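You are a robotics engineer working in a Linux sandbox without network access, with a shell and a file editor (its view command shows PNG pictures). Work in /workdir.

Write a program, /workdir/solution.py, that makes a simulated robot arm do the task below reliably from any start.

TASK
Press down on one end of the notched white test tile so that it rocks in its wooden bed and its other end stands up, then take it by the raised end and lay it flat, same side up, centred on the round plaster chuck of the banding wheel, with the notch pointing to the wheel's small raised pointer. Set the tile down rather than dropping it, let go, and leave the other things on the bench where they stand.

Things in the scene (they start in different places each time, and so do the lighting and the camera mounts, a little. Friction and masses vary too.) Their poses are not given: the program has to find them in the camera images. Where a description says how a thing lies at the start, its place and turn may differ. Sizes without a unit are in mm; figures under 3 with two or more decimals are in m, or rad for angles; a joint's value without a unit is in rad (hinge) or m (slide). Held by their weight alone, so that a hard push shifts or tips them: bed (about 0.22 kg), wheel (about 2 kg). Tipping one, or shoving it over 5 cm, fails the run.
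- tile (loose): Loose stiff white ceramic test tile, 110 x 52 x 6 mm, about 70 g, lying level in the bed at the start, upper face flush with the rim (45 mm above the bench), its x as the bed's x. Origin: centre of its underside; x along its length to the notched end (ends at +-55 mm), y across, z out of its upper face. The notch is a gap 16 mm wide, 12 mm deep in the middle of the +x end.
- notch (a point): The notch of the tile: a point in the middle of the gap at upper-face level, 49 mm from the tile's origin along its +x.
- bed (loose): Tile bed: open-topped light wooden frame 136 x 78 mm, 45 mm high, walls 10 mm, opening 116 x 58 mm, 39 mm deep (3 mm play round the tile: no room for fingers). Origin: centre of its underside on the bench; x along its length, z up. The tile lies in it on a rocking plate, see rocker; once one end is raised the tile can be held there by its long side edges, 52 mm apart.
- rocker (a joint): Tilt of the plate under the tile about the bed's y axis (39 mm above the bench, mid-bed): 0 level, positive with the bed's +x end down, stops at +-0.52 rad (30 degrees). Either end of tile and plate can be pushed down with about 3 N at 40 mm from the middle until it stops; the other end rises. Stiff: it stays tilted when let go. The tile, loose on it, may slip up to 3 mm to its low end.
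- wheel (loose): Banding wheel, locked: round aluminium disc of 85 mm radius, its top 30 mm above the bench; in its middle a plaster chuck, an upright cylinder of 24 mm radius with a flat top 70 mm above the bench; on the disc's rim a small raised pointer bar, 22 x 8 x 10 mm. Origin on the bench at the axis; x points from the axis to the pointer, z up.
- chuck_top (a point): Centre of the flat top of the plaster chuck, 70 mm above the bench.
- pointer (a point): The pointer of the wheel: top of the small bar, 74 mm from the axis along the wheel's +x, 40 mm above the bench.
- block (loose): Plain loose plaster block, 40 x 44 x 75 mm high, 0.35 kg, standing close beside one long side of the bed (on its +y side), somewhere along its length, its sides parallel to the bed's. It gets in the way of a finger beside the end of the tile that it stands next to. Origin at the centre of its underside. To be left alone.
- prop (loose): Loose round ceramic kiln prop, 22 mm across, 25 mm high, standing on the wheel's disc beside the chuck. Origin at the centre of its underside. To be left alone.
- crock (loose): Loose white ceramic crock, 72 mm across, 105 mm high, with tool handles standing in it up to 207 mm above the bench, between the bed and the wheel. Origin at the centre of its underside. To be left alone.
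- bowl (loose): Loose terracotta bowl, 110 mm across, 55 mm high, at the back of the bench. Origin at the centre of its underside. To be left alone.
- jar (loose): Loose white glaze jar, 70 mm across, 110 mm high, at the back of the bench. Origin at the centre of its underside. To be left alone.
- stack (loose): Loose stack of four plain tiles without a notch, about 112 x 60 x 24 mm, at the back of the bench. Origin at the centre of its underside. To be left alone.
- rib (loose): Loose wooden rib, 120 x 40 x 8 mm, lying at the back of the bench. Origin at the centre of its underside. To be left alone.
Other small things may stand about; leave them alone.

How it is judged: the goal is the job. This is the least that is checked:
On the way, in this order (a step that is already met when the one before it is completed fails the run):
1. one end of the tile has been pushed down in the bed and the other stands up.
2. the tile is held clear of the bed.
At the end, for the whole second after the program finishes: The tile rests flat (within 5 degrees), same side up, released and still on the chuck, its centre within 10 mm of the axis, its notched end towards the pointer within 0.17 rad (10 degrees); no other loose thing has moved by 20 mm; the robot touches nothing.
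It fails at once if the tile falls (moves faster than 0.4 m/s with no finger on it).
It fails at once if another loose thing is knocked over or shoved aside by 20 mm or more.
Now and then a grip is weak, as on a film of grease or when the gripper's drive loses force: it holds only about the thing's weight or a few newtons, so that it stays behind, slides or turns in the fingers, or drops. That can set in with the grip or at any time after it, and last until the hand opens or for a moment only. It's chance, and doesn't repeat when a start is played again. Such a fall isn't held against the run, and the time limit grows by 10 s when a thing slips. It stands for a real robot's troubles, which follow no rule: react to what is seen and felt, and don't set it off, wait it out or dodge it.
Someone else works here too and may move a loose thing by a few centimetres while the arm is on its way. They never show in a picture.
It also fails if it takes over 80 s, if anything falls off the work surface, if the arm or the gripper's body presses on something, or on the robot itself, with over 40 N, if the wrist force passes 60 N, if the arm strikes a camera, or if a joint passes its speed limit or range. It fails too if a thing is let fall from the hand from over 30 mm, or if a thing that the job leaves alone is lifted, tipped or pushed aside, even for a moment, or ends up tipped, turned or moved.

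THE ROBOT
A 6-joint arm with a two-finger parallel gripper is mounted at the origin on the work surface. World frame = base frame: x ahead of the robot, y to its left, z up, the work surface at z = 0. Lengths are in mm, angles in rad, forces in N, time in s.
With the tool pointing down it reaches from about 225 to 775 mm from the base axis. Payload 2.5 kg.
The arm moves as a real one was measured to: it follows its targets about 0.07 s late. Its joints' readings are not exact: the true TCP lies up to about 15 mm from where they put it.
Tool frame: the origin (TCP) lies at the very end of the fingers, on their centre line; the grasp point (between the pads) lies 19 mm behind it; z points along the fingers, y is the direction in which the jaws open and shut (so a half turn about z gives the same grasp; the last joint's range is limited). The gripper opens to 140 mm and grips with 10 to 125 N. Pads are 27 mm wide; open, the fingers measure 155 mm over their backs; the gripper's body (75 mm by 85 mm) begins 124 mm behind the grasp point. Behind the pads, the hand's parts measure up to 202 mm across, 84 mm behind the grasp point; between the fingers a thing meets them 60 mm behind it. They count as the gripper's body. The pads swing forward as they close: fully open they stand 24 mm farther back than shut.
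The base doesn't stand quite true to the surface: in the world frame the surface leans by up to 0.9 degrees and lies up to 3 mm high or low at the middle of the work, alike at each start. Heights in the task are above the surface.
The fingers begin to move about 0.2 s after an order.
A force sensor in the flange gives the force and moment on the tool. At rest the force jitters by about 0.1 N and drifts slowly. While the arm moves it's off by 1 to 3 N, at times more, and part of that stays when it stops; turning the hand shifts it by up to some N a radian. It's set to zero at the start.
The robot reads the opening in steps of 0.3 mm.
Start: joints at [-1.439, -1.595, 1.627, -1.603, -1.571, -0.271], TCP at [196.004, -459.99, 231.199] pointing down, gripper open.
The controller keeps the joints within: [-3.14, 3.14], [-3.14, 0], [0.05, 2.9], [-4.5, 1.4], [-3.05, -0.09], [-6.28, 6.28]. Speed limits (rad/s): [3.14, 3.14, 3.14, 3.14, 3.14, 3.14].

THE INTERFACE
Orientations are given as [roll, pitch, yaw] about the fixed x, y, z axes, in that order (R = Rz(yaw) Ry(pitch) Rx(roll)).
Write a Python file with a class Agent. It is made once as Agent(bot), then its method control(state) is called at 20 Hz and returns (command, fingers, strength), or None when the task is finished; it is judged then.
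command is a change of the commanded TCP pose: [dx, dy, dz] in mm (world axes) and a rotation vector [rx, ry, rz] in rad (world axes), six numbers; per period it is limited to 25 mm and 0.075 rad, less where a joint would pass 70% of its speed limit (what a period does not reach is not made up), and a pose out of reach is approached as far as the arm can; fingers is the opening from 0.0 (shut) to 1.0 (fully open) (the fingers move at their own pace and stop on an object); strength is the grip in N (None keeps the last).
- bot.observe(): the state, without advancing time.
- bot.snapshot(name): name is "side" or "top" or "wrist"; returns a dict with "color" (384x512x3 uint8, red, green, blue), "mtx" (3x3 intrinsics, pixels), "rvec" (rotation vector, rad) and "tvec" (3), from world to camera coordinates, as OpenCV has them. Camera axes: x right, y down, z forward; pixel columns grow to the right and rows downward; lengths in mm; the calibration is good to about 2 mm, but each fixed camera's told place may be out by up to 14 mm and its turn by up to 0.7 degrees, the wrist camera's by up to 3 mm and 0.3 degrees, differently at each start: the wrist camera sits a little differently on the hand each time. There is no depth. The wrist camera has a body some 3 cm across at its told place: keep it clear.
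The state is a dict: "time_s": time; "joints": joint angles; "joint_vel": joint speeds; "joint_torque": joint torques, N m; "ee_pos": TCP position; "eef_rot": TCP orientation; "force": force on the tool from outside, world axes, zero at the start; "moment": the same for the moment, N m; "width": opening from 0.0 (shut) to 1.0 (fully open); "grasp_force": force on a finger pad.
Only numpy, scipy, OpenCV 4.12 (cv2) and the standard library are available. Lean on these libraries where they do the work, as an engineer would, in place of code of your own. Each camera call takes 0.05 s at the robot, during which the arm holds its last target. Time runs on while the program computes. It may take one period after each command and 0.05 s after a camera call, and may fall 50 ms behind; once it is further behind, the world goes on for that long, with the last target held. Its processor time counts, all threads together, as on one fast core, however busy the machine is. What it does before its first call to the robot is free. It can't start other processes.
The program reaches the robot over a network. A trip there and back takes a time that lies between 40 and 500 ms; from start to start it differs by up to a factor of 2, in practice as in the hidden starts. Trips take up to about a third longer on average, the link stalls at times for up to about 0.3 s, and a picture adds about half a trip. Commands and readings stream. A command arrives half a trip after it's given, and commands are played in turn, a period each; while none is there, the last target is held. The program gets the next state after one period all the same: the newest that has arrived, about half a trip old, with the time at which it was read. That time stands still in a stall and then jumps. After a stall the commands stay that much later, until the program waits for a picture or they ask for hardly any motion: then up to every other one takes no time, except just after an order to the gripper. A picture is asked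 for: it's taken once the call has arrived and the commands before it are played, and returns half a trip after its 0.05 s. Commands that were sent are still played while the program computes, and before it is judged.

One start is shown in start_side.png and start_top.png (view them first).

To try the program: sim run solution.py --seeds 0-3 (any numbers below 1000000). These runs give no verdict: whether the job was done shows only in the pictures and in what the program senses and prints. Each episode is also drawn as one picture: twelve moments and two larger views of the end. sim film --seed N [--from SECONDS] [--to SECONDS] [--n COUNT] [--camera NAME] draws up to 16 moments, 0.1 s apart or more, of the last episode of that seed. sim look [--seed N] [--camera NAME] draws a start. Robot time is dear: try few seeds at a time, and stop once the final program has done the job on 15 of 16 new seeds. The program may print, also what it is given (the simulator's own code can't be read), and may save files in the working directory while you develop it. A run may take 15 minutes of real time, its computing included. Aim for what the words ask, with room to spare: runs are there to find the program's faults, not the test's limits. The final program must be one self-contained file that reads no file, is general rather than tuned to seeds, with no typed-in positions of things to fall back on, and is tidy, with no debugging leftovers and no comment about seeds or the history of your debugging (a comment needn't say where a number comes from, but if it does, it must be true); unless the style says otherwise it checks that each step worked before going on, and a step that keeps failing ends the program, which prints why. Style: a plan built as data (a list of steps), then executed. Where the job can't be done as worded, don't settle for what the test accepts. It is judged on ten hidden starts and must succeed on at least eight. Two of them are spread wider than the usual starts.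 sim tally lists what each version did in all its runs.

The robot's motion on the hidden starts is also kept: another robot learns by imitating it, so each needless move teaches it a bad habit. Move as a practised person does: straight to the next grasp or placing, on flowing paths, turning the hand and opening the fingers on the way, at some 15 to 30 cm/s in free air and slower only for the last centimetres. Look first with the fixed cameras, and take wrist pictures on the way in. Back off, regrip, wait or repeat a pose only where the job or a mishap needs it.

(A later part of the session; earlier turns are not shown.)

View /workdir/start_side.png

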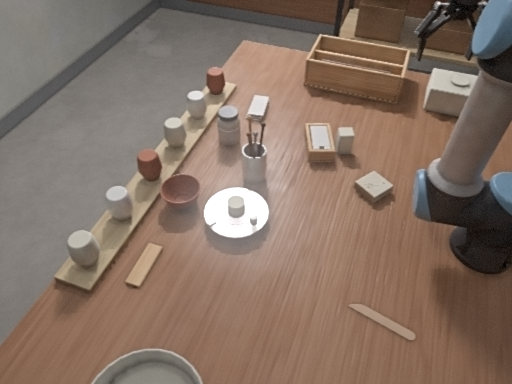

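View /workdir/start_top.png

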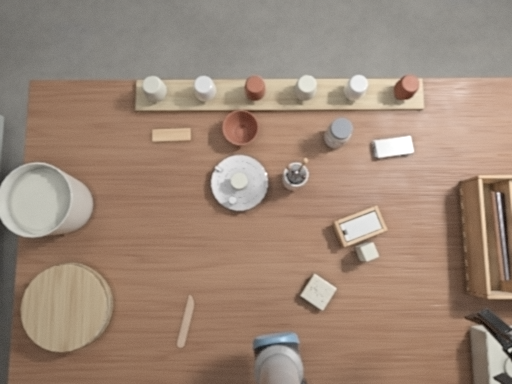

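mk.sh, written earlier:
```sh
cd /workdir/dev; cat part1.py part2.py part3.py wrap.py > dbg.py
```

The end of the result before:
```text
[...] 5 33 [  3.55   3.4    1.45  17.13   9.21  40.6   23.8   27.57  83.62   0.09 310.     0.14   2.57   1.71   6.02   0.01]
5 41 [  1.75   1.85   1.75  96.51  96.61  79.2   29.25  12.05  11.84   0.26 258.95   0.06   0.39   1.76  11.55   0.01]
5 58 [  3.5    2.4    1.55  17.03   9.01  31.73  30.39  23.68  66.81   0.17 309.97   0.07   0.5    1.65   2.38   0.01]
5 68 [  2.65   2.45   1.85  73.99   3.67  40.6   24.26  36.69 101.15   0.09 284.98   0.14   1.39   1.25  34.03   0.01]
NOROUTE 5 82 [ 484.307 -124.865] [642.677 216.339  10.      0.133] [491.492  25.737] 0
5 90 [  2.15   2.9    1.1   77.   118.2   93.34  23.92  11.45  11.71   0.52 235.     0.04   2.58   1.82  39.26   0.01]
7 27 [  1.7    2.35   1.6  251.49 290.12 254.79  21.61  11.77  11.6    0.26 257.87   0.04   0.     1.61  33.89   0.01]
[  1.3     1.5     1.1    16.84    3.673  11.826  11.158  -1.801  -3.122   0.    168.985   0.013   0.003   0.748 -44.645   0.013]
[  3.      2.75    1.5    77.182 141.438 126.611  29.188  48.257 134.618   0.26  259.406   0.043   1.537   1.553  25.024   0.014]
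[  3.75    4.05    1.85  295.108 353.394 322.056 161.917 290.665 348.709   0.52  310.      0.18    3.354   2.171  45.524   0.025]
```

```bash
cd /workdir/dev; python3 - <<'E'
s=open('part3.py').read()
def rep(a,b):
    global s
    assert a in s,a
    s=s.replace(a,b)
rep('''np.radians(range(0, 360, 15)))
        poses = place + [[radius * np.cos(a), radius * np.sin(a), height, 0, 0, 0] for height, radius, a in offsets]''','''np.radians(range(0, 360, 15)), (0.0, 0.4))
        poses = place + [[radius * np.cos(bearing), radius * np.sin(bearing), height, 0, lean, 0]
                         for height, radius, bearing, lean in offsets]''')
open('part3.py','w').write(s)
E
python3 t12.py 10
```

```text
0 10 [  3.65   3.1    1.45  17.03   9.42  40.6   28.92  67.8  233.31   0.09 310.     0.13   2.     1.32  22.91   0.01]
0 58 [  3.5    3.25   1.3   17.1   10.35  33.    23.55  86.11 199.43   0.17 285.     0.07   2.45   1.46  -2.38   0.01]
0 68 [  1.95   2.95   1.45  32.14  60.37  48.18  36.86  27.     8.1    0.52 284.99   0.07   2.16   1.91  34.03   0.02]
1 10 [  3.65   2.6    1.55  17.03   9.52  40.6   25.64  27.49 112.9    0.09 309.97   0.12   0.58   1.38  22.91   0.01]
2 33 [  3.5    2.85   1.5   17.11  29.64  11.83  11.16  31.35  83.23   0.26 284.99   0.09   2.63   1.9    6.02   0.01]
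2 35 [  1.35   3.05   1.7  183.18 234.47 215.63  23.26  27.     9.49   0.52 261.     0.06   2.84   1.77  25.02   0.01]
3 68 [  1.95   2.3    1.4   35.22  55.55  38.83  29.55   6.     6.15   0.52 285.     0.06   1.58   1.87  34.03   0.01]
4 33 [  3.55   2.55   1.65  17.13   8.43  40.6   23.26  33.26 115.85   0.09 285.     0.15   1.44   1.71   6.02   0.01]
4 58 [  3.55   3.4    1.15  17.06   7.47  31.93  28.81 138.68 205.03   0.17 260.     0.11   3.14   1.22   2.38   0.01]
5 26 [  1.85   2.8    1.5  173.31 184.54 159.96  22.68  -1.8   -3.12   0.26 259.2    0.05   2.53   1.33  30.94   0.01]
5 33 [  3.55   3.5    1.15  17.13   9.21  40.6   25.63  53.29  83.62   0.09 310.     0.13   2.57   1.71   6.02   0.01]
5 41 [  1.75   1.85   1.75  96.51  96.61  79.2   29.25  12.05  11.84   0.26 258.95   0.06   0.39   1.76  11.55   0.01]
5 58 [  3.5    2.4    1.55  17.03   9.01  31.73  31.    26.96  66.81   0.17 309.95   0.07   0.5    1.65   2.38   0.01]
5 68 [  2.65   2.45   1.85  73.99   3.67  40.6   24.26  36.69 101.15   0.09 284.98   0.15   1.39   1.25  34.03   0.01]
5 90 [  2.15   2.9    1.1   77.   118.2   93.34  23.92  11.45  11.71   0.52 235.     0.04   2.58   1.82  39.26   0.01]
7 27 [  1.7    2.15   1.8  251.49 290.12 254.79  38.06  11.77  11.6    0.26 258.93   0.03   0.     1.61  33.89   0.01]
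8 15 [  2.4    3.05   1.1  131.05 146.71 127.11  21.45  10.78  10.11   0.43 260.     0.06   2.48   0.82  43.34   0.01]
9 54 [  2.25   3.05   1.1   77.   125.48  94.31  24.45   4.13   3.92   0.26 260.     0.07   2.7    1.76  12.38   0.01]
9 57 [  3.5    2.65   1.55  16.89  10.47  40.6   27.14  32.62 109.03   0.09 309.97   0.11   0.4    1.6   11.48   0.01]
9 58 [  3.5    3.1    1.25  17.03   9.28  31.74  16.35  47.34 135.17   0.17 285.     0.08   1.98   1.04   2.38   0.01]
9 90 [  2.1    2.2    1.3   61.12 102.74  76.02  35.79   6.5    6.32   0.26 258.94   0.05   1.82   1.37  39.26   0.01]
[  1.3     1.4     1.1    16.84    3.673  11.826  11.158  -1.801  -3.122   0.    169.014   0.015   0.003   0.746 -44.645   0.012]
[  3.      2.7     1.5    77.279 142.372 127.025  28.357  48.79  134.05    0.26  259.997   0.052   1.548   1.553  25.183   0.014]
[  3.75    3.8     2.    298.531 353.394 322.056 137.871 237.264 348.709   0.52  310.      0.168   3.354   2.183  45.524   0.022]
```

```bash
cd /workdir/dev; python3 - <<'E'
s=open('part3.py').read()
def rep(a,b):
    global s
    assert a in s,a
    s=s.replace(a,b)
rep("merit = (min(room, 35) + 200","merit = (room_merit(room) + 200")
rep("grasp.merit + min(room, 25) -","grasp.merit + room_merit(room) -")
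rep('''class Agent:
''','''def room_merit(clearance):
    """What a clearance from the crock is worth: the first millimetres count most."""
    return min(clearance, 35) + 2 * min(clearance, 15)


class Agent:
''')
rep('''        print("The tile lies on the chuck.")
        if self.has_fallen:
            print("It fell on the way and may have turned over: its two faces look alike.")
''','')
rep('''does not lie true on the chuck", "fetch")
''','''does not lie true on the chuck", "fetch")
        print(f"The tile lies on the chuck, {np.hypot(*error[:2]):.1f} mm from the axis.")
        if self.has_fallen:
            print("It fell on the way and may have turned over: its two faces look alike.")
''')
open('part3.py','w').write(s)
E
python3 t12.py 10 | tail -12; cat > build.sh <<'E'
cd /workdir/dev; cat part1.py part2.py part3.py | python3 -c "
import sys,re
s=sys.stdin.read()
s=s.replace('''
    def note(self, *what):
        pass
''','')
s='\n'.join(l for l in s.split('\n') if 'self.note(' not in l)
open('../solution.py','w').write(s)"
E
sh build.sh; sh mk.sh; wc -l ../solution.py; awk 'length>120{print FILENAME": "FNR": "length}' ../solution.py; sed -n '395,$p' ../solution.py | head -420
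```

```bash
cd /workdir; sed -n '815,$p' solution.py
```

```text
0 68 [  1.95   2.95   1.45  32.14  60.37  48.18  36.86  27.     8.1    0.52 284.99   0.07   2.16   1.91  34.03   0.01]
2 33 [  3.45   2.75   1.45  17.24  31.73  10.13  13.5   25.99  24.21   0.26 259.04   0.05   2.63   1.51  -6.02   0.01]
3 68 [  1.95   2.3    1.4   35.22  55.55  38.83  29.55   6.     6.15   0.52 285.     0.06   1.58   1.87  34.03   0.01]
5 41 [  1.75   1.85   1.75  96.51  96.61  79.2   29.25  12.05  11.84   0.26 258.95   0.06   0.39   1.76  11.55   0.01]
5 68 [  2.65   2.45   1.85  73.99   3.67  40.6   24.26  36.69 101.15   0.09 284.98   0.15   1.39   1.25  34.03   0.01]
5 90 [  2.15   2.9    1.1   77.   118.2   93.34  23.92  11.45  11.71   0.52 235.     0.04   2.58   1.82  39.26   0.01]
7 27 [  1.7    2.15   1.8  251.49 290.12 254.79  38.06  11.77  11.6    0.26 258.93   0.03   0.     1.61  33.89   0.01]
9 90 [  2.1    2.2    1.3   61.12 102.74  76.02  35.79   6.5    6.32   0.26 258.94   0.05   1.82   1.37  39.26   0.01]
[  1.3     1.4     1.1    16.84    3.673  10.129  12.548   6.002   6.15    0.    169.014   0.015   0.003   0.746 -44.645   0.012]
[  3.      2.7     1.5    77.206 142.203 126.776  28.363  48.703 134.018   0.26  259.991   0.051   1.548   1.553  25.024   0.014]
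[  3.75    3.8     2.    298.531 353.394 322.056 137.871 237.264 348.709   0.52  310.      0.173   3.354   2.183  45.524   0.02 ]
1203 ../solution.py
    middle = (bed[:2] + wheel[:2]) / 2
    area = Map(view, middle, (260, 300), CROCK_RIM_Z, greyness)
    scores, candidates = area.discs(36), []
    for cell in area.peaks(scores, 8):
        point = area.points[cell]
        if scores[cell] > 0.25 and min(np.hypot(*(point - p[:3])[:2]) for p in (bed, wheel)) > 105:
            clutter = brightness(view.colors(point + box(range(-18, 19, 3), range(-18, 19, 3), (0,)))).std()
            candidates.append((scores[cell] + min(clutter, 16) / 40 - np.hypot(*(point[:2] - middle)) / 800, point))
    return max(candidates, key=lambda c: c[0])[1][:2] if candidates else None


BEARINGS = np.radians(np.arange(360.0))


def ring(wheel, inner, outer, z):
    """Points on circles about the wheel's axis: a row for each radius, a column for each bearing."""
    radii = np.arange(inner, outer + 1, 2.0)[:, None]
    return wheel[:3] + np.stack(np.broadcast_arrays(radii * np.cos(BEARINGS), radii * np.sin(BEARINGS), z), -1)


def prop_evidence(view, wheel):
    """For each bearing, by how many grey levels something there is creamier than the metal disc."""
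    points = ring(wheel, 46, 70, PROP_Z - 3)
    colors, seen = view.colors(points), view.sees(points)
    if not seen.any():
        return np.zeros(len(BEARINGS))
    cream = colors[..., :2].mean(-1) - colors[..., 2]
    cream = seen * np.minimum(cream - np.median(cream[seen]), 15)
    cream = ndimage.uniform_filter(cream, (7, 13), mode=("constant", "wrap")).max(0)
    return cream - ndimage.grey_opening(cream, 45, mode="wrap")


def pointer_evidence(view, wheel):
    """For each bearing, how strongly a narrow radial bar that is not the prop shows near the rim."""
    points = ring(wheel, 66, 80, POINTER_Z - 2)
    grey = np.log(brightness(view.colors(points)) + 10)
    narrow = (ndimage.grey_closing(grey, (1, 11), mode="wrap")
              - ndimage.grey_opening(grey, (1, 11), mode="wrap"))
    evidence = np.percentile(ndimage.uniform_filter1d(narrow, 7, mode="wrap"), 25, axis=0)
    seen = ndimage.minimum_filter1d(view.sees(points).all(0), 15, mode="wrap")
    prop = ndimage.maximum_filter1d(prop_evidence(view, wheel), 41, mode="wrap")
    return evidence * seen / (1 + (prop / 2) ** 2)


def pointer_bearing(view, wheel, rough):
    """The bearing near a rough one at which both long top edges of the bar show best."""
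    bearings = rough + np.radians(np.arange(-6, 6.1, 0.25))
    frames = frame(np.c_[np.tile(wheel[:3], (len(bearings), 1)), bearings, 0 * bearings, 0 * bearings])
    a, b, c, d = (brightness(view.colors(apply(frames, box(range(65, 84, 2), (y,), (POINTER_Z,))))).mean(1)
                  for y in (-5, -3, 3, 5))
    return bearings[np.argmax(np.sqrt(abs(a - b)) + np.sqrt(abs(c - d)))]

# ---------------------------------------------------------------- paths

CRUISE, TURN_RATE, JOINT_RATE, ACCELERATION = 280.0, 1.35, 1.8, 800.0
WRIST_LIMIT = 6.1
BLEND, CROCK_MARGIN, CROCK_DOUBT = 90.0, 15.0, 30.0
POSE_SCALE = np.array([1, 1, 1, 100, 100, 100.0])


def joint_angles(poses):
    """Inverse kinematics of the arm, elbow up. Out of reach, the elbow angle comes out as 0."""
    shoulder_z, upper_arm, forearm, side_offset, wrist, tool = 163.0, 425.0, 392.0, 134.0, 100.0, 343.9
    hand = frame(poses)
    x_axis, y_axis, z_axis, tcp = (hand[:, :3, k] for k in range(4))
    centre = tcp + tool * z_axis
    base = np.arctan2(centre[:, 1], centre[:, 0]) - np.arcsin(
        np.minimum(side_offset / np.hypot(centre[:, 0], centre[:, 1]), 1))
    ahead = np.c_[np.cos(base), np.sin(base), 0 * base]
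    across = np.c_[-np.sin(base), np.cos(base), 0 * base]
    link = np.cross(across, z_axis)
    link /= np.linalg.norm(link, axis=1, keepdims=True)
    reach, height = ((centre - wrist * link) * ahead).sum(1), (centre - wrist * link)[:, 2] - shoulder_z
    elbow = np.arccos(np.clip(
        (reach ** 2 + height ** 2 - upper_arm ** 2 - forearm ** 2) / (2 * upper_arm * forearm), -1, 1))
    shoulder = -np.arctan2(height, reach) - np.arctan2(forearm * np.sin(elbow),
                                                       upper_arm + forearm * np.cos(elbow))
    wrist_1 = -np.arctan2(link[:, 2], (link * ahead).sum(1)) - np.pi / 2 - shoulder - elbow
    wrist_2 = -np.arccos(-(z_axis * across).sum(1))
    unwound = base - poses[:, 3]
    wrist_3 = unwound + wrap(np.arctan2((y_axis * link).sum(1), (x_axis * link).sum(1)) - unwound)
    return np.c_[base, shoulder, elbow, wrist_1, wrist_2, wrist_3]


def reachable(poses):
    joints = joint_angles(np.atleast_2d(poses))
    return bool(np.all((joints[:, 2] > 0.35) & (joints[:, 2] < 2.7) & (abs(joints[:, 5]) < WRIST_LIMIT)))


def curve(waypoints, spacing):
    """Evenly spaced poses along the waypoints, with the corners rounded off."""
    points = np.array(waypoints) * POSE_SCALE
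    t = np.linspace(0, 1, 41)[:, None]
    line = [points[:1]]
    for before, corner, after in zip(points, points[1:], points[2:]):
        enter, leave = (corner + (p - corner) * min(BLEND / (np.linalg.norm(p - corner) + 1e-9), 0.5)
                        for p in (before, after))
        line.append((1 - t) ** 2 * enter + 2 * t * (1 - t) * corner + t ** 2 * leave)
    line = np.concatenate(line + [points[-1:]])
    travel = np.r_[0, np.cumsum(np.linalg.norm(np.diff(line, axis=0), axis=1))]
    even = np.linspace(0, travel[-1], int(travel[-1] / spacing) + 4)
    return np.stack([np.interp(even, travel, column) for column in line.T], 1) / POSE_SCALE


def timed(waypoints, speed=CRUISE, gentle_start=False, gentle_end=False, end_speed=0.0):
    """One pose per period along the waypoints, as fast as the speed limits allow."""
    poses = curve(waypoints, 1.0)
    steps = np.diff(poses, axis=0)
    lengths = np.linalg.norm(steps * POSE_SCALE, axis=1) + 1e-9
    travel = np.r_[0, np.cumsum(lengths)]
    durations = np.max([np.linalg.norm(steps[:, :3], axis=1) / speed,
                        np.linalg.norm(steps[:, 3:], axis=1) / TURN_RATE,
                        abs(np.diff(joint_angles(poses), axis=0)).max(1) / JOINT_RATE], axis=0) + 1e-9
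    headings = steps * POSE_SCALE / lengths[:, None]
    curvature = np.linalg.norm(np.diff(headings, axis=0), axis=1) / lengths[1:] + 1e-9
    speeds = np.r_[0, np.minimum((lengths / durations)[1:], np.sqrt(ACCELERATION / curvature)), end_speed]
    if gentle_start:
        speeds = np.minimum(speeds, 50 + 5 * travel)
    if gentle_end:
        speeds = np.minimum(speeds, 35 + 6 * (travel[-1] - travel))
    gain = 2 * ACCELERATION * travel
    squares = np.minimum(np.minimum.accumulate(speeds ** 2 - gain) + gain,
                         np.minimum.accumulate((speeds ** 2 + gain)[::-1])[::-1] - gain)
    speeds = np.sqrt(np.maximum(squares, 1e-6))
    times = np.r_[0, np.cumsum(2 * lengths / (speeds[1:] + speeds[:-1]))]
    ticks = np.linspace(0, times[-1], int(np.ceil(times[-1] / PERIOD)) + 1)[1:]
    return np.stack([np.interp(ticks, times, column) for column in poses.T], 1)


def hand_points(opening, held=None):
    """Points on the outside of the hand, its camera and the tile it holds, in the hand frame."""
    parts = finger_parts(opening) + [box((-42, 0, 42), (-42, 0, 42), (143, 170, 200)),
                                     box((55, 99), (-5, 25), (210,))]
    parts += [(part[:4] + part[4:6].repeat(2, 0)) / 2 for part in parts[2:4]]
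    if held is not None:
        parts.append(apply(frame(held), box(np.linspace(-55, 55, 5), (-26, 26), (0,))))
    return np.concatenate(parts)


def crock_clearance(poses, points, crock, doubt=0.0):
    """Least distance from the crock and its splayed handles, whose place is in doubt by so much."""
    world = apply(frame(np.atleast_2d(poses)), points)
    height = world[..., 2] - crock[2]
    radius = np.interp(height, (CROCK_RIM_Z, CROCK_TOP_Z), (37, 50)) + doubt
    sideways = np.linalg.norm(world[..., :2] - crock[:2], axis=-1) - radius
    return np.maximum(sideways, height - CROCK_TOP_Z).min()


def nearest_turns(pose, yaw):
    """The same pose with its yaw wound either way from the given one, the shorter turn first."""
    turn = wrap(pose[3] - yaw)
    return [np.r_[pose[:3], yaw + t, pose[4:]] for t in (turn, turn - np.copysign(2 * np.pi, turn))]


def length(waypoints):
    return np.linalg.norm(np.diff(waypoints, axis=0) * POSE_SCALE, axis=1).sum()


def arches(start, goal):
    """Waypoint lists from start to goal, direct or arched, the shortest first."""
    routes = [[start, goal]]
    for z, rise, fall in product(range(160, 311, 25), (0.0, 0.15, 0.35), (1.0, 0.85, 0.65)):
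        if z > min(start[2], goal[2]):
            vias = [start + share * (goal - start) for share in (rise, fall)]
            vias = [raised(via, z - via[2]) for via, end in zip(vias, (start, goal)) if z > end[2] + 5]
            routes.append([start, *vias, goal])
    return sorted(routes, key=length)


def clear_route(head, tail, points, crock):
    """The shortest way from the head's waypoints to the tail's that stays in reach and off the crock.

    It keeps a wide berth, except close to an end that allows none. None if there is no way.
    """
    def berth(end):
        poses = np.linspace(end[0], end[-1], 6)
        return next((doubt for doubt in np.arange(CROCK_DOUBT, -30, -5)
                     if crock_clearance(poses, points, crock, doubt) > CROCK_MARGIN + 1), -30)

    ends = [(end[0][:2], berth(end)) for end in (head, tail)]
    for concession in (0, 15):
        for arch in arches(head[-1], tail[0]):
            waypoints = head[:-1] + arch + tail[1:]
            poses = curve(waypoints, 15.0)
            doubts = np.min([doubt + 0.3 * np.linalg.norm(poses[:, :2] - xy, axis=1) for xy, doubt in ends], 0)
            doubts = np.minimum(doubts, CROCK_DOUBT)[:, None] - concession
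            if crock_clearance(poses, points, crock, doubts) >= CROCK_MARGIN and reachable(poses):
                return waypoints
    return None


# ---------------------------------------------------------------- the job

GRIP_FORCE, PIVOT_FORCE = 40.0, 10.0
TILE_WIDTH = 2 * TILE_HALF_WIDTH
READY_OPENING = 62.0                # keeps the fingers' backs within the bed's outline, off the block
PRESS_X, GRASP_X = 39.0, -40.0      # along the tile
SLIDE = 7.0                         # how far the tilted tile slides down to the bed's wall
HOVER_HEIGHT, SLOW_HEIGHT = 25.0, 2.5
TOUCH_RANGE = 4.5                   # how far off a height measured in a wrist picture may be
FREE_Z = 160.0                      # above the bench: clear of all but the crock
POINTER_PRIOR, POINTER_CLEAR = 0.08, 0.125    # evidence lent by earlier pictures, and enough to go by
MAX_FAILURES = 3

Step = namedtuple("Step", "name action")
Grasp = namedtuple("Grasp", "hand tile notch merit")


class Setback(Exception):
    """A step did not work. The remedy names the plan to go on with; without one the program ends."""

    def __init__(self, reason, remedy=None):
        super().__init__(reason)
        self.remedy = remedy


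def press_stroke(tilt):
    """How far the shut fingers go down to tilt the tile, which bears on the pads' inner edge."""
    return (PRESS_X - PAD_HALF_WIDTH) * np.tan(tilt) - TILE_THICKNESS * (1 / np.cos(tilt) - 1)


def room_merit(clearance):
    """What a clearance from the crock is worth: the first millimetres count most."""
    return min(clearance, 35) + 2 * min(clearance, 15)


class Agent:
    def __init__(self, bot):
        self.bot = bot
        self.state = None
        self.pose = None                # commanded pose of the hand
        self.opening, self.strength = FULL_OPENING, GRIP_FORCE
        self.told_mount = None          # hand to wrist camera, as the robot tells it
        self.mount = None               # the same, corrected on the fingertips
        self.lens = None                # the wrist camera's intrinsics
        self.overview = None            # the first picture from above
        self.bench_z = 0.0              # height of the bench in the arm's readings
        self.bed = self.tile = self.wheel = self.crock = None
        self.block = None               # in the bed's frame
        self.notch = self.bed_notch = 1
        self.pointer_evidence = None
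        self.viewpoints = []            # where the pointer has been looked for in vain
        self.grasp = None
        self.held = None                # the tile's pose in the hand
        self.last_held_at = None        # the hand's pose when the tile was last felt in it
        self.grip_is_weak = self.has_fallen = False
        self.carry_route = None
        self.plans = self.build_plans()
        self.commands = self.execute(self.plans["job"])

    def build_plans(self):
        """The job as a list of steps, and the plans that take over after a setback."""
        survey = Step("look over the bench", self.survey)
        rock = [Step("go to the bed", self.go_to_bed),
                Step("press one end down", self.press)]
        raised_end = Step("go to the raised end", self.go_to_raised_end)
        take = Step("take the tile", self.take)
        carry = Step("carry it to the wheel", self.carry)
        place = [Step("line up over the chuck", self.line_up),
                 Step("set the tile down", self.set_down),
                 Step("let go", self.let_go)]
        check_hold = Step("check the hold", self.check_hold)
        fetch = [Step("look for the tile", self.find_tile),
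                 Step("go to the tile", self.go_to_tile)]
        return {"job": [survey, *rock, raised_end, take, carry, *place],
                "rock": [*rock, raised_end, take, carry, *place],
                "retake": [raised_end, take, carry, *place],
                "regrip": [take, carry, *place],
                "carry on": [check_hold, carry, *place],
                "place": [check_hold, *place],
                "fetch": [*fetch, take, carry, *place],
                "put down": [Step("lay the tile on the bench", self.lay_on_bench), *fetch, take, carry, *place]}

    def execute(self, plan):
        steps, failures = list(plan), Counter()
        while steps:
            step = steps.pop(0)
            try:
                yield from step.action()
            except Setback as setback:
                failures[step.name, str(setback)] += 1
                if setback.remedy is None or failures[step.name, str(setback)] >= MAX_FAILURES:
                    print(f"Giving up at '{step.name}': {setback}.")
                    return
                print(f"Setback at '{step.name}': {setback}.")
                steps = list(self.plans[setback.remedy])

    def control(self, state):
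        self.state = state
        return next(self.commands, None)

    # ------------------------------------------------------------ sensing

    @property
    def width(self):
        return self.state["width"] * FULL_OPENING

    def read_pose(self):
        """The hand's pose in the newest reading."""
        roll, pitch, yaw = self.state["eef_rot"]
        joints = self.state["joints"]
        return pose_of(frame([*self.state["ee_pos"], yaw, pitch, roll + np.pi]), joints[0] - joints[5])

    def hand_view(self, image, opening):
        """A wrist picture with the hand frame as its world, and the fingers masked."""
        view = View(image, self.lens, self.mount)
        for part in finger_parts(opening):
            view.hide(part)
        return view

    def look(self):
        """Take a wrist picture. Returns it twice: in the world frame and in the hand frame."""
        told = View.of(self.bot.snapshot("wrist"))
        self.state = self.bot.observe()
        hand = np.linalg.inv(told.extrinsic) @ self.told_mount
        if np.linalg.norm(hand[:3, 3] - self.pose[:3]) > 5:
            self.pose = pose_of(hand, self.pose[3])
        in_hand = self.hand_view(told.image, self.width)
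        in_world = View(told.image, self.lens, self.mount @ np.linalg.inv(hand))
        in_world.hidden = in_hand.hidden
        return in_world, in_hand

    def look_past_tile(self):
        """Take a wrist picture, measure how the tile sits in the hand, and mask it and the crock."""
        view, in_hand = self.look()
        self.feel_tile()
        outline, spread = tile_outline(self.notch), (3, 1, 3, 0.01, 0.05, 0.01)
        fit = fit_tile(in_hand, outline, self.held, spread, 5, either_way=True)
        if fit.support < 0.7:
            fits = [fit_tile(in_hand, outline, swung(self.held, angle), spread, 5, either_way=True)
                    for angle in np.arange(0.15, 1.1, 0.15)]
            fit = max([fit, *fits], key=lambda fit: fit.support)
        if fit.support < 0.55 or fit.pose[4] > 0.75:
            raise Setback("the tile has swung down in the fingers", "put down")
        self.held = fit.pose
        in_hand.hide(apply(frame(self.held), TILE_CORNERS))
        view.hide(np.r_[self.crock, self.bench_z] + box((-45, 45), (-45, 45), (CROCK_RIM_Z, CROCK_TOP_Z)))
        return view

    def update_pointer(self, view):
        """Turn the wheel's frame to the pointer, going by this picture and, less, by the earlier ones."""
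        earlier = POINTER_PRIOR * self.pointer_evidence / (self.pointer_evidence.max() + 1e-9)
        self.pointer_evidence = pointer_evidence(view, self.wheel) + earlier
        self.wheel[3] = pointer_bearing(view, self.wheel, BEARINGS[self.pointer_evidence.argmax()])
        return self.pointer_evidence.max()

    def lost_tile(self, reason):
        """The setback for an empty hand: a tile lost straight above its bed is looked for there first."""
        above_bed = all(np.linalg.norm((a - b)[:2]) < 20
                        for a, b in ((self.last_held_at, self.grasp.hand), (self.grasp.tile, self.bed)))
        self.has_fallen |= not above_bed
        return Setback(reason, "retake" if above_bed else "fetch")

    def feel_tile(self):
        if self.width < TILE_WIDTH - 10:
            raise self.lost_tile("the tile has slipped out of the fingers")
        self.last_held_at = self.read_pose()

    def feel_grip(self, remedy):
        """Notice a lost tile, and a grip that has just gone weak and may have let it turn."""
        self.feel_tile()
        if self.state["grasp_force"] < 0.3 * GRIP_FORCE and not self.grip_is_weak:
            self.grip_is_weak = True
            raise Setback("the grip has gone weak", remedy)

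    # ------------------------------------------------------------ moving

    def command(self, pose):
        turn = Rotation.from_matrix(frame(pose)[:3, :3] @ frame(self.pose)[:3, :3].T).as_rotvec()
        change, self.pose = np.r_[pose[:3] - self.pose[:3], turn], pose
        return change, self.opening / FULL_OPENING, self.strength

    def follow(self, waypoints, watch=None, **profile):
        """Move along waypoints, calling watch each period. If it raises a setback, brake first."""
        poses = timed(waypoints, **profile)
        for index, pose in enumerate(poses):
            try:
                if watch:
                    watch()
            except Setback:
                for at in index - 1 + np.cumsum((0.8, 0.6, 0.4, 0.2)):
                    yield self.command(np.array([np.interp(at, range(len(poses)), c) for c in poses.T]))
                raise
            yield self.command(pose)

    def wait_for(self, condition, seconds):
        """Stand until the readings meet a condition; returns whether they did in time."""
        deadline = self.state["time_s"] + seconds
        while not condition():
            if self.state["time_s"] > deadline:
                return False
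            yield self.command(self.pose)
        return True

    def creep(self, expected_z, felt):
        """Go down, never far ahead of the readings, until something is felt; returns whether it was."""
        while not felt():
            z = self.state["ee_pos"][2]
            if z < expected_z - TOUCH_RANGE or self.pose[2] < expected_z - TOUCH_RANGE - 1.2:
                return (yield from self.wait_for(felt, 0.6))
            lead = min(z, expected_z + SLOW_HEIGHT) - self.pose[2]
            yield self.command(raised(self.pose, -np.clip(1.5 - lead, 0, 0.5)))
        return True

    def open_fingers(self):
        self.opening = READY_OPENING
        if not (yield from self.wait_for(lambda: self.width > TILE_WIDTH + 6, 2.0)):
            raise Setback("the fingers do not open")

    def upwards(self, pose):
        """Waypoints from a pose straight up into free air."""
        rise = self.bench_z + FREE_Z - pose[2]
        return [pose, raised(pose, rise)] if rise > 25 else [pose]

    def route(self, head, tail, points):
        """A clear route, turning the hand the other way round if the wrist's range calls for it."""
        for winding in (0.0, np.copysign(2 * np.pi, head[-1][3] - tail[0][3])):
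            wound = [pose + [0, 0, 0, winding, 0, 0] for pose in tail]
            waypoints = reachable(wound) and clear_route(head, wound, points, np.r_[self.crock, self.bench_z])
            if waypoints:
```

```text
                return waypoints
        return None

    def travel(self, goal, points, watch=None, remedy=None):
        """Move to a pose: directly if it is close by, else through free air."""
        close = length([raised(self.pose, goal[2] - self.pose[2]), goal]) < 25
        head, tail = ([self.pose], [goal]) if close else (self.upwards(self.pose), self.upwards(goal)[::-1])
        waypoints = self.route(head, tail, points)
        if waypoints is None:
            raise Setback("there is no clear way within the arm's reach", remedy)
        yield from self.follow(waypoints, watch)

    # ------------------------------------------------------------ planning

    def tile_goal(self, notch):
        return self.wheel + [0, 0, CHUCK_Z, 0 if notch > 0 else np.pi, 0, 0]

    def place_pose(self, held, notch):
        return pose_of(frame(self.tile_goal(notch)) @ np.linalg.inv(frame(held)), self.pose[3])

    def room(self, poses, points, doubt=0.0):
        return crock_clearance(poses, points, np.r_[self.crock, self.bench_z], doubt)

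    def relief(self, points):
        """Height of whatever lies under points: block, chuck, bed, disc or bench."""
        in_bed = apply(np.linalg.inv(frame(self.bed)), points)[:, :2]
        radius = np.linalg.norm(points[:, :2] - self.wheel[:2], axis=1)
        return np.select(
            [(abs(in_bed - self.block[:2]) < BLOCK_HALF_SIZE + 1).all(1), radius < 25,
             (abs(in_bed) < (70, 41)).all(1), radius < DISC_RADIUS + 2],
            [self.bench_z + BLOCK_Z, self.wheel[2] + CHUCK_Z,
             self.bed[2] + RIM_Z - PIVOT_Z + 1, self.wheel[2] + DISC_Z], self.bench_z)

    def choose_grasp(self, tile, notch):
        """The best grasp on the tile's side edges: by its raised end, or anywhere if it lies level.

        The hand's lean shares the tile's tilt between grasping and placing, unless the crock or
        the arm's reach ask for another share.
        """
        ends = [(tile, notch), (shifted(tile, yaw=np.pi), -notch)]
        if abs(tile[4]) < 0.15:
            options = [(*end, x, 0.0) for end in ends for x in (0.0, GRASP_X / 2, GRASP_X)]
        else:
            end = ends[int(tile[4] < 0)]
            options = [(*end, GRASP_X, skew) for skew in np.linspace(0, -end[0][4], 7)]
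        footprint = box((-PAD_HALF_WIDTH, 0, PAD_HALF_WIDTH), (-42, -35, -27, 27, 35, 42), (0,))
        points, grasps = hand_points(READY_OPENING), []
        for tile, notch, x, skew in options:
            tips = shifted(tile, x, 0, -max(1.5 + PAD_HALF_WIDTH * abs(np.sin(skew)), 3.0), pitch=skew)
            corners = apply(frame(tips), footprint)
            tips = raised(tips, max((self.relief(corners) + 1.5 - corners[:, 2]).max(), 0))
            bite = TILE_THICKNESS - relative(tips, tile)[2]
            hand = nearest_turns(shifted(tips, z=-pad_setback(TILE_WIDTH)), self.pose[3])[0]
            place = self.place_pose(relative(tile, hand), notch)
            poses = np.array([hand, raised(hand, 90), place, raised(place, 70)])
            room, bend = self.room(poses, points), joint_angles(poses)[:, 2].min()
            merit = (room_merit(room) + 200 * min(bend, 0.55) + 2 * min(bite, 6) - 40 * abs(skew + tile[4] / 2)
                     - abs(x) / 10 - 3 * abs(hand[3] - self.pose[3]))
            if bite > 3.5:
                grasps.append(Grasp(hand, tile, notch, merit))
        if not grasps:
            raise Setback("there is no room for the fingers beside the tile")
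        return max(grasps, key=lambda grasp: grasp.merit)

    def swap_ends(self):
        self.bed, self.bed_notch = shifted(self.bed, yaw=np.pi), -self.bed_notch
        self.block = self.block * [-1, -1, 1]

    def raised_tile(self):
        """Where the tile will lie once the bed's +x end has been pressed down."""
        return shifted(shifted(self.bed, pitch=FULL_TILT), x=SLIDE)

    def choose_end(self):
        """Turn the bed's frame to the end to press: the one by the block, unless the crock forbids it.

        Its yaw is wound so that the hand turns least over the whole job.
        """
        options = []
        for _ in range(2):
            grasp = self.choose_grasp(self.raised_tile(), self.bed_notch)
            place = self.place_pose(relative(grasp.tile, grasp.hand), grasp.notch)
            room = self.room([shifted(self.bed, x=PRESS_X, z=z) for z in (-8, 20)], hand_points(0.0))
            merit = grasp.merit + room_merit(room) - np.interp(-self.block[0], (0, 20), (0, 30))
            for bed in nearest_turns(self.bed, self.pose[3]):
                onward = min((abs(pose[3] - bed[3]) for pose in nearest_turns(place, bed[3])
                              if abs(joint_angles(pose[None])[0, 5]) < WRIST_LIMIT - 0.3), default=2 * np.pi)
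                options.append((merit - 3 * (abs(bed[3] - self.pose[3]) + onward), bed, self.bed_notch, self.block))
            self.swap_ends()
        _, self.bed, self.bed_notch, self.block = max(options, key=lambda option: option[0])

    def wheel_viewpoints(self, start, place):
        """Poses from which the pointer shows beside the held tile, with the cost of going by each.

        The cost is the way from start to the placing pose, and more if little of the rim shows.
        """
        view = self.hand_view(np.zeros((384, 512, 3)), TILE_WIDTH)
        view.hide(apply(frame(self.held), TILE_CORNERS))
        pointer = apply(frame(self.wheel), box((50, 74, 98), (-24, 0, 24), (POINTER_Z,)))
        rim = apply(frame(self.wheel), DISC_EDGES[::5, 0])
        offsets = product((95, 140, 185), (80, 115, 150, 185), np.radians(range(0, 360, 15)), (0.0, 0.4))
        poses = place + [[radius * np.cos(bearing), radius * np.sin(bearing), height, 0, lean, 0]
                         for height, radius, bearing, lean in offsets]
        to_hand = np.linalg.inv(frame(poses))
        rim_share = view.sees(apply(to_hand, rim)).mean(1)
        good = view.sees(apply(to_hand, pointer)).all(1) & (rim_share > 0.35) & (joint_angles(poses)[:, 2] > 0.45)
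        for tried in self.viewpoints:
            good &= np.linalg.norm(poses[:, :2] - tried[:2], axis=1) > 120
        return [(length([start, pose, place]) + 500 * max(0.55 - share, 0), pose)
                for pose, share in zip(poses[good], rim_share[good])]

    def plan_carry(self):
        """The shortest route up and on to a viewpoint on the way in to the chuck, or None."""
        head = self.upwards(self.pose)
        place, points = self.place_pose(self.held, self.notch), hand_points(TILE_WIDTH, self.held)
        routes, tries = {}, Counter()       # for each height of viewpoint
        for cost, pose in sorted(self.wheel_viewpoints(head[-1], place), key=lambda option: option[0]):
            height = pose[2]
            if height in routes or tries[height] >= 3 or self.room(pose, points, CROCK_DOUBT) < CROCK_MARGIN:
                continue
            tries[height] += 1
            there = self.route(head, [pose], points)
            onward = there and self.route(there[-1:], self.upwards(place + there[-1] - pose)[::-1], points)
            if onward:
                routes[height] = (cost - length([head[-1], pose, place]) + length(there) + length(onward), there)
        return min(routes.values(), key=lambda route: route[0])[1] if routes else None

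    def free_spot(self):
        """The nearest place on the bench with room to lay the tile down."""
        area = Map(self.overview, (490, 0), (280, 480), 20.0, greyness)
        xy = area.points[..., :2]
        free = (area.values < 0.5) & (np.linalg.norm(xy - self.bed[:2], axis=-1) > 85)
        room = ndimage.distance_transform_edt(np.pad(free, 1))[1:-1, 1:-1] * Map.CELL
        room = np.minimum(room, np.linalg.norm(xy - self.crock, axis=-1) - 90)
        merit = 10 * np.minimum(room, 110) - np.linalg.norm(xy - self.pose[:2], axis=-1)
        merit[abs(np.linalg.norm(xy, axis=-1) - 500) > 130] = -np.inf
        return xy[np.unravel_index(merit.argmax(), merit.shape)]

    # ------------------------------------------------------------ steps of the job

    def survey(self):
        """Find bed, wheel and crock from above, and the wrist camera's true mount from the open pads."""
        self.pose = self.read_pose()
        top, wrist = (View.of(self.bot.snapshot(name)) for name in ("top", "wrist"))
        self.lens, self.told_mount = wrist.mtx, wrist.extrinsic @ frame(self.pose)
        pads = fit_edges(View(wrist.image, self.lens, self.told_mount), OPEN_PAD_EDGES, np.zeros(6),
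                         (3, 3, 3, FIXED, FIXED, FIXED), (6, 3, 2), lambda colors: -colors[..., 0])
        self.mount = self.told_mount @ frame(pads.pose) if pads.support > 0.6 else self.told_mount

        workspace = (520, 0), (300, 520)
        bed, wheel = find_bed(top, *workspace), find_wheel(top, *workspace, 0.0, 10)
        if bed is None or wheel.support < 0.5:
            raise Setback("the bed or the wheel is not to be seen", "job")
        self.crock = find_crock(top, bed, wheel.pose)
        if self.crock is None:
            raise Setback("the crock is not to be seen", "job")
        self.overview, self.wheel = top, wheel.pose
        self.pointer_evidence = pointer_evidence(top, self.wheel)
        self.wheel[3] = BEARINGS[self.pointer_evidence.argmax()]
        self.bed, self.bed_notch, self.block = bed, 1, find_block(top, bed)[0]
        self.block[1] = max(self.block[1], 68.0)    # its gap to the bed is judged from close by
        self.choose_end()
        self.bench_z = 15.0     # until it is measured, err on the high side
        yield from ()

    def go_to_bed(self):
        """Come in over the bed with the fingers shutting, and find tile and block in a wrist picture."""
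        self.opening = 0.0
        yield from self.travel(shifted(self.bed, x=-20, z=112), hand_points(0.0))
        view, _ = self.look()
        fits = []
        for guess in tile_guesses(view, self.bed[:2], (80, 80), self.bed[2], 2):
            guess[3] = self.pose[3] + wrap(2 * (guess[3] - self.pose[3])) / 2
            fits.append(fit_tile(view, tile_outline(self.bed_notch), guess, (10, 10, 10, 0.2, 0.01, 0.01), 10))
        bed, support = max(fits, key=lambda fit: fit.support)
        if support < 0.6:
            raise Setback("the tile is not to be seen in its bed", "rock")
        bed[4:] = 0
        block, clarity = find_block(view, bed)
        offset = (bed - self.bed)[:2]
        if np.linalg.norm(block - self.block) < 10 and np.linalg.norm(offset) < 35:
            # Nothing has been moved: the whole overview is off by this much.
            self.crock = self.crock + offset
            self.wheel[:2] += offset
        self.bed, self.block = bed, block if clarity > 0.3 else self.block
        self.bench_z = self.wheel[2] = bed[2] - PIVOT_Z
        if self.block[0] < -5 and abs(self.block[1]) - BLOCK_HALF_SIZE[1] < READY_OPENING / 2 + PAD_THICKNESS + 3:
            self.swap_ends()
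            raise Setback("the block leaves no room beside the end that was to rise", "rock")

    def press(self):
        """Push the end beside the block down to its stop, reckoning the stroke from first touch."""
        if not (yield from self.wait_for(lambda: self.width < 3, 2.0)):
            raise Setback("the fingers do not shut", "rock")
        face = shifted(self.bed, x=PRESS_X, z=TILE_THICKNESS)
        yield from self.follow([self.pose, raised(face, 35), raised(face, 5)], gentle_end=True, end_speed=35)
        stroke, touch_z = press_stroke(FULL_TILT) + 0.8, None
        free_z, free_force = self.state["ee_pos"][2], self.state["force"][2]
        for _ in range(round(3.0 / PERIOD)):
            z = self.state["ee_pos"][2]
            if touch_z is None and self.state["grasp_force"] > 0.8:
                between_readings = np.clip(face[2], z + 0.3, max(free_z, z + 0.3))
                touch_z = np.clip(between_readings, face[2] - TOUCH_RANGE, face[2] + TOUCH_RANGE)
            free_z = z
            to_go = self.pose[2] - (face[2] + TOUCH_RANGE if touch_z is None else touch_z) + stroke
            if self.state["force"][2] > free_force + 20 or (touch_z is not None and to_go < 0.05):
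                break
            yield self.command(raised(self.pose, -np.clip(to_go, 0, 1.5)))
        if touch_z is None:
            raise Setback("the fingers did not meet the tile", "retake")
        self.bed[2] = touch_z - TILE_THICKNESS
        self.bench_z = touch_z - RIM_Z

    def go_to_raised_end(self):
        """Rise out of the bed, open on the way, and check in a picture that the other end stands up."""
        rim_z = self.bed[2] + RIM_Z - PIVOT_Z
        expected = self.raised_tile()

        def open_when_out():
            if self.pose[2] > rim_z + 5:
                self.opening = READY_OPENING

        viewpoint = shifted(self.choose_grasp(expected, self.bed_notch).hand, z=45)
        if self.pose[2] < rim_z:
            yield from self.follow([self.pose, raised(self.pose, 55), viewpoint], watch=open_when_out)
        else:
            yield from self.travel(viewpoint, hand_points(READY_OPENING), watch=open_when_out)
        view, _ = self.look()
        outline = tile_outline(self.bed_notch)
        tile, support = fit_tile(view, outline[outline[:, 0, 0] < 30], expected, (2, 2, 1, 0.05, 0.04, FIXED), 5)
        slide, side, height, _, tilt, _ = relative(tile, expected)
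        if support < 0.6 or not -SLIDE - 3 < slide < 4 or abs(side) > 5 or abs(height) > 3 or tilt < -0.1:
            self.last_held_at = self.pose
            raise Setback("the tile's end does not stand up in the bed", "fetch")
        self.grasp = self.choose_grasp(tile, self.bed_notch)

    def take(self):
        """Close on the tile's side edges, and check the opening and the grip."""
        hand, tile, self.notch, _ = self.grasp
        yield from self.open_fingers()
        if length([self.pose, hand]) > 25:
            yield from self.follow([self.pose, shifted(hand, z=20), hand], gentle_end=True)
            if tile[2] < self.bench_z + 0.5:
                yield from self.feel_bench()
        self.opening, self.strength = 0.0, GRIP_FORCE
        yield self.command(self.pose)
        self.held, self.last_held_at, self.grip_is_weak = relative(tile, hand), self.pose, False
        self.carry_route = self.plan_carry()
        if not (yield from self.wait_for(
                lambda: self.state["grasp_force"] > 0.6 * GRIP_FORCE and abs(self.width - TILE_WIDTH) < 5, 1.5)):
            on_tile = abs(self.width - TILE_WIDTH) < 5
            yield from self.open_fingers()
            raise Setback("the grip is not firm", "regrip") if on_tile else self.lost_tile("the fingers missed")

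    def carry(self):
        """Lift the tile out, carry it past the crock, and find wheel and pointer in a picture."""
        route, self.carry_route = self.carry_route or self.plan_carry(), None
        if route is None:
            raise Setback("there is no clear way to the wheel with this hold", "put down")
        yield from self.follow(route, watch=lambda: self.feel_grip("carry on"), gentle_start=True)
        view = self.look_past_tile()
        wheel, support = find_wheel(view, self.wheel[:2], (110, 110), self.wheel[2], 10)
        if support < 0.5:
            self.viewpoints.append(self.pose)
            raise Setback("the wheel is not to be seen", "carry on")
        self.wheel = wheel
        clarity = self.update_pointer(view)
        if clarity < (POINTER_PRIOR if self.viewpoints else POINTER_CLEAR):
            self.viewpoints.append(self.pose)
            raise Setback("the pointer is not to be seen", "carry on")

    def line_up(self):
        """Come down to just above the chuck and measure tile and wheel once more."""
        hover = raised(self.place_pose(self.held, self.notch), HOVER_HEIGHT)
        yield from self.travel(hover, hand_points(TILE_WIDTH, self.held),
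                               watch=lambda: self.feel_grip("place"), remedy="put down")
        view = self.look_past_tile()
        wheel, support = fit_disc(view, self.wheel, 5, (8, 4, 2))
        if support < 0.6 or np.linalg.norm((wheel - self.wheel)[:2]) > 8:
            raise Setback("the wheel has moved", "carry on")
        self.wheel = wheel
        evidence = pointer_evidence(view, wheel)
        if evidence.max() > POINTER_CLEAR and abs(wrap(BEARINGS[evidence.argmax()] - wheel[3])) > 0.12:
            self.update_pointer(view)
            raise Setback("the pointer lies elsewhere", "place")

    def set_down(self):
        """Lower the tile until the chuck is felt to bear it."""
        place = self.place_pose(self.held, self.notch)
        unloaded = [self.state["force"][2]]

        def borne():
            self.feel_tile()
            height, force = self.state["ee_pos"][2] - place[2], self.state["force"][2]
            if height > SLOW_HEIGHT:
                unloaded.append(force)
            return height < TOUCH_RANGE and force > np.median(unloaded[-12:]) + 3.0

        yield from self.follow([self.pose, raised(place, 10), raised(place, SLOW_HEIGHT)], borne, gentle_end=True)
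        if not (yield from self.creep(place[2], borne)):
            # A slipping grip passes on no force: the tile is down all the same if the wheel is still there.
            view, in_hand = self.look()
            in_hand.hide(apply(frame(self.held), TILE_CORNERS))
            wheel, support = fit_disc(view, self.wheel, 5, (4, 2))
            if support < 0.6 or np.linalg.norm((wheel - self.wheel)[:3]) > 5:
                raise Setback("the chuck is not under the tile", "carry on")

    def let_go(self):
        """Open, draw the hand up, and check in a picture how the tile lies."""
        yield from self.open_fingers()
        yield from self.follow([self.pose, raised(self.pose, 65)], gentle_start=True)
        view, _ = self.look()
        tile, support = fit_tile(view, tile_outline(self.notch), self.tile_goal(self.notch),
                                 (5, 5, 2, 0.1, 0.02, 0.02), 6, either_way=True)
        view.hide(apply(frame(tile), TILE_CORNERS))
        self.wheel = fit_disc(view, self.wheel, 2, (4, 2)).pose
        error = relative(tile, self.tile_goal(self.notch))
        if support < 0.5 or np.hypot(*error[:2]) > 6 or abs(error[3]) > 0.1:
            raise Setback("the tile does not lie true on the chuck", "fetch")
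        print(f"The tile lies on the chuck, {np.hypot(*error[:2]):.1f} mm from the axis.")
        if self.has_fallen:
            print("It fell on the way and may have turned over: its two faces look alike.")

    # ------------------------------------------------------------ steps after a mishap

    def check_hold(self):
        """See how the tile sits in the fingers before moving on with it."""
        self.feel_tile()
        self.look_past_tile()
        yield from ()

    def feel_bench(self):
        """Touch the bench with the open fingers and rise by a little more than they will swing down."""
        swing = pad_setback(READY_OPENING) - pad_setback(TILE_WIDTH)
        if (yield from self.creep(self.pose[2] - swing - 1.5, lambda: self.state["grasp_force"] > 0.8)):
            yield self.command(raised(self.pose, self.state["ee_pos"][2] + swing + 0.8 - self.pose[2]))

    def lay_on_bench(self):
        """Stand the hanging tile on its lower end on the bench and let it pivot down flat in a light grip."""
        span = TILE_HALF_LENGTH - relative(np.zeros(6), self.held)[0]
        foot = np.r_[self.free_spot(), self.bench_z, self.pose[3], 0, 0]
        arc = [shifted(foot, TILE_HALF_LENGTH - span * np.cos(slope), 0, span * np.sin(slope) - 6 - 2 * np.sin(slope),
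                       pitch=-0.4 * slope / (np.pi / 2)) for slope in np.linspace(np.pi / 2, 0.09, 9)]
        hanging = swung(self.held, 1.5 - self.held[4])
        yield from self.travel(raised(arc[0], 25), hand_points(TILE_WIDTH, hanging), watch=self.feel_tile)
        self.strength = PIVOT_FORCE
        arc = [nearest_turns(pose, self.pose[3])[0] for pose in arc]
        yield from self.follow([self.pose, *arc], watch=self.feel_tile, speed=70, gentle_end=True)
        yield from self.open_fingers()
        self.last_held_at = self.pose
        yield from self.follow(self.upwards(self.pose), gentle_start=True)

    def find_tile(self):
        """Look for the tile from here, then from above the place where it was last held."""
        yield from self.open_fingers()
        x, y, _, yaw, _, _ = self.last_held_at
        above = np.array([x, y, self.bench_z + 230, yaw, 0, 0])
        viewpoints = [pose for pose in (shifted(above, x=-40), shifted(above, x=-160)) if reachable(pose)]
        for viewpoint in [None, *viewpoints]:
            if viewpoint is not None:
                yield from self.travel(viewpoint, hand_points(READY_OPENING))
            self.tile = search_tile(self.look()[0], self.bench_z)
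            if self.tile is not None:
                break
        else:
            raise Setback("the tile is nowhere to be seen", "retake")
        in_bed = relative(self.tile, self.bed)
        if np.all(abs(in_bed[:3]) < (12, 8, 12)) and abs(in_bed[4]) < 0.25:
            self.bed_notch = 1 if abs(in_bed[3]) < np.pi / 2 else -1
            raise Setback("the tile lies level in its bed", "rock")
        self.tile = self.settled(self.tile, 12)

    def settled(self, tile, tolerance):
        """A tile that is seen to lie nearly flat on the bench is taken to lie flat on it."""
        if tile[2] < self.bench_z + tolerance and np.all(abs(tile[4:]) < 0.15):
            self.bench_z = tile[2]
            return np.r_[tile[:4], 0, 0]
        return tile

    def go_to_tile(self):
        """Come down over the tile and measure it from close by."""
        hand, tile, notch, _ = self.choose_grasp(self.tile, 1)
        viewpoint = shifted(hand, x=-20, z=max(45, self.bench_z + 90 - hand[2]))
        yield from self.travel(viewpoint, hand_points(READY_OPENING))
        view, _ = self.look()
        tile, support = fit_tile(view, tile_outline(notch), tile, (8, 8, 8, 0.1, 0.1, 0.05), 8, either_way=True)
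        if support < 0.6:
            self.last_held_at = hand
            raise Setback("the tile is not where it was seen", "fetch")
        self.grasp = self.choose_grasp(self.settled(tile, 6), notch)
```

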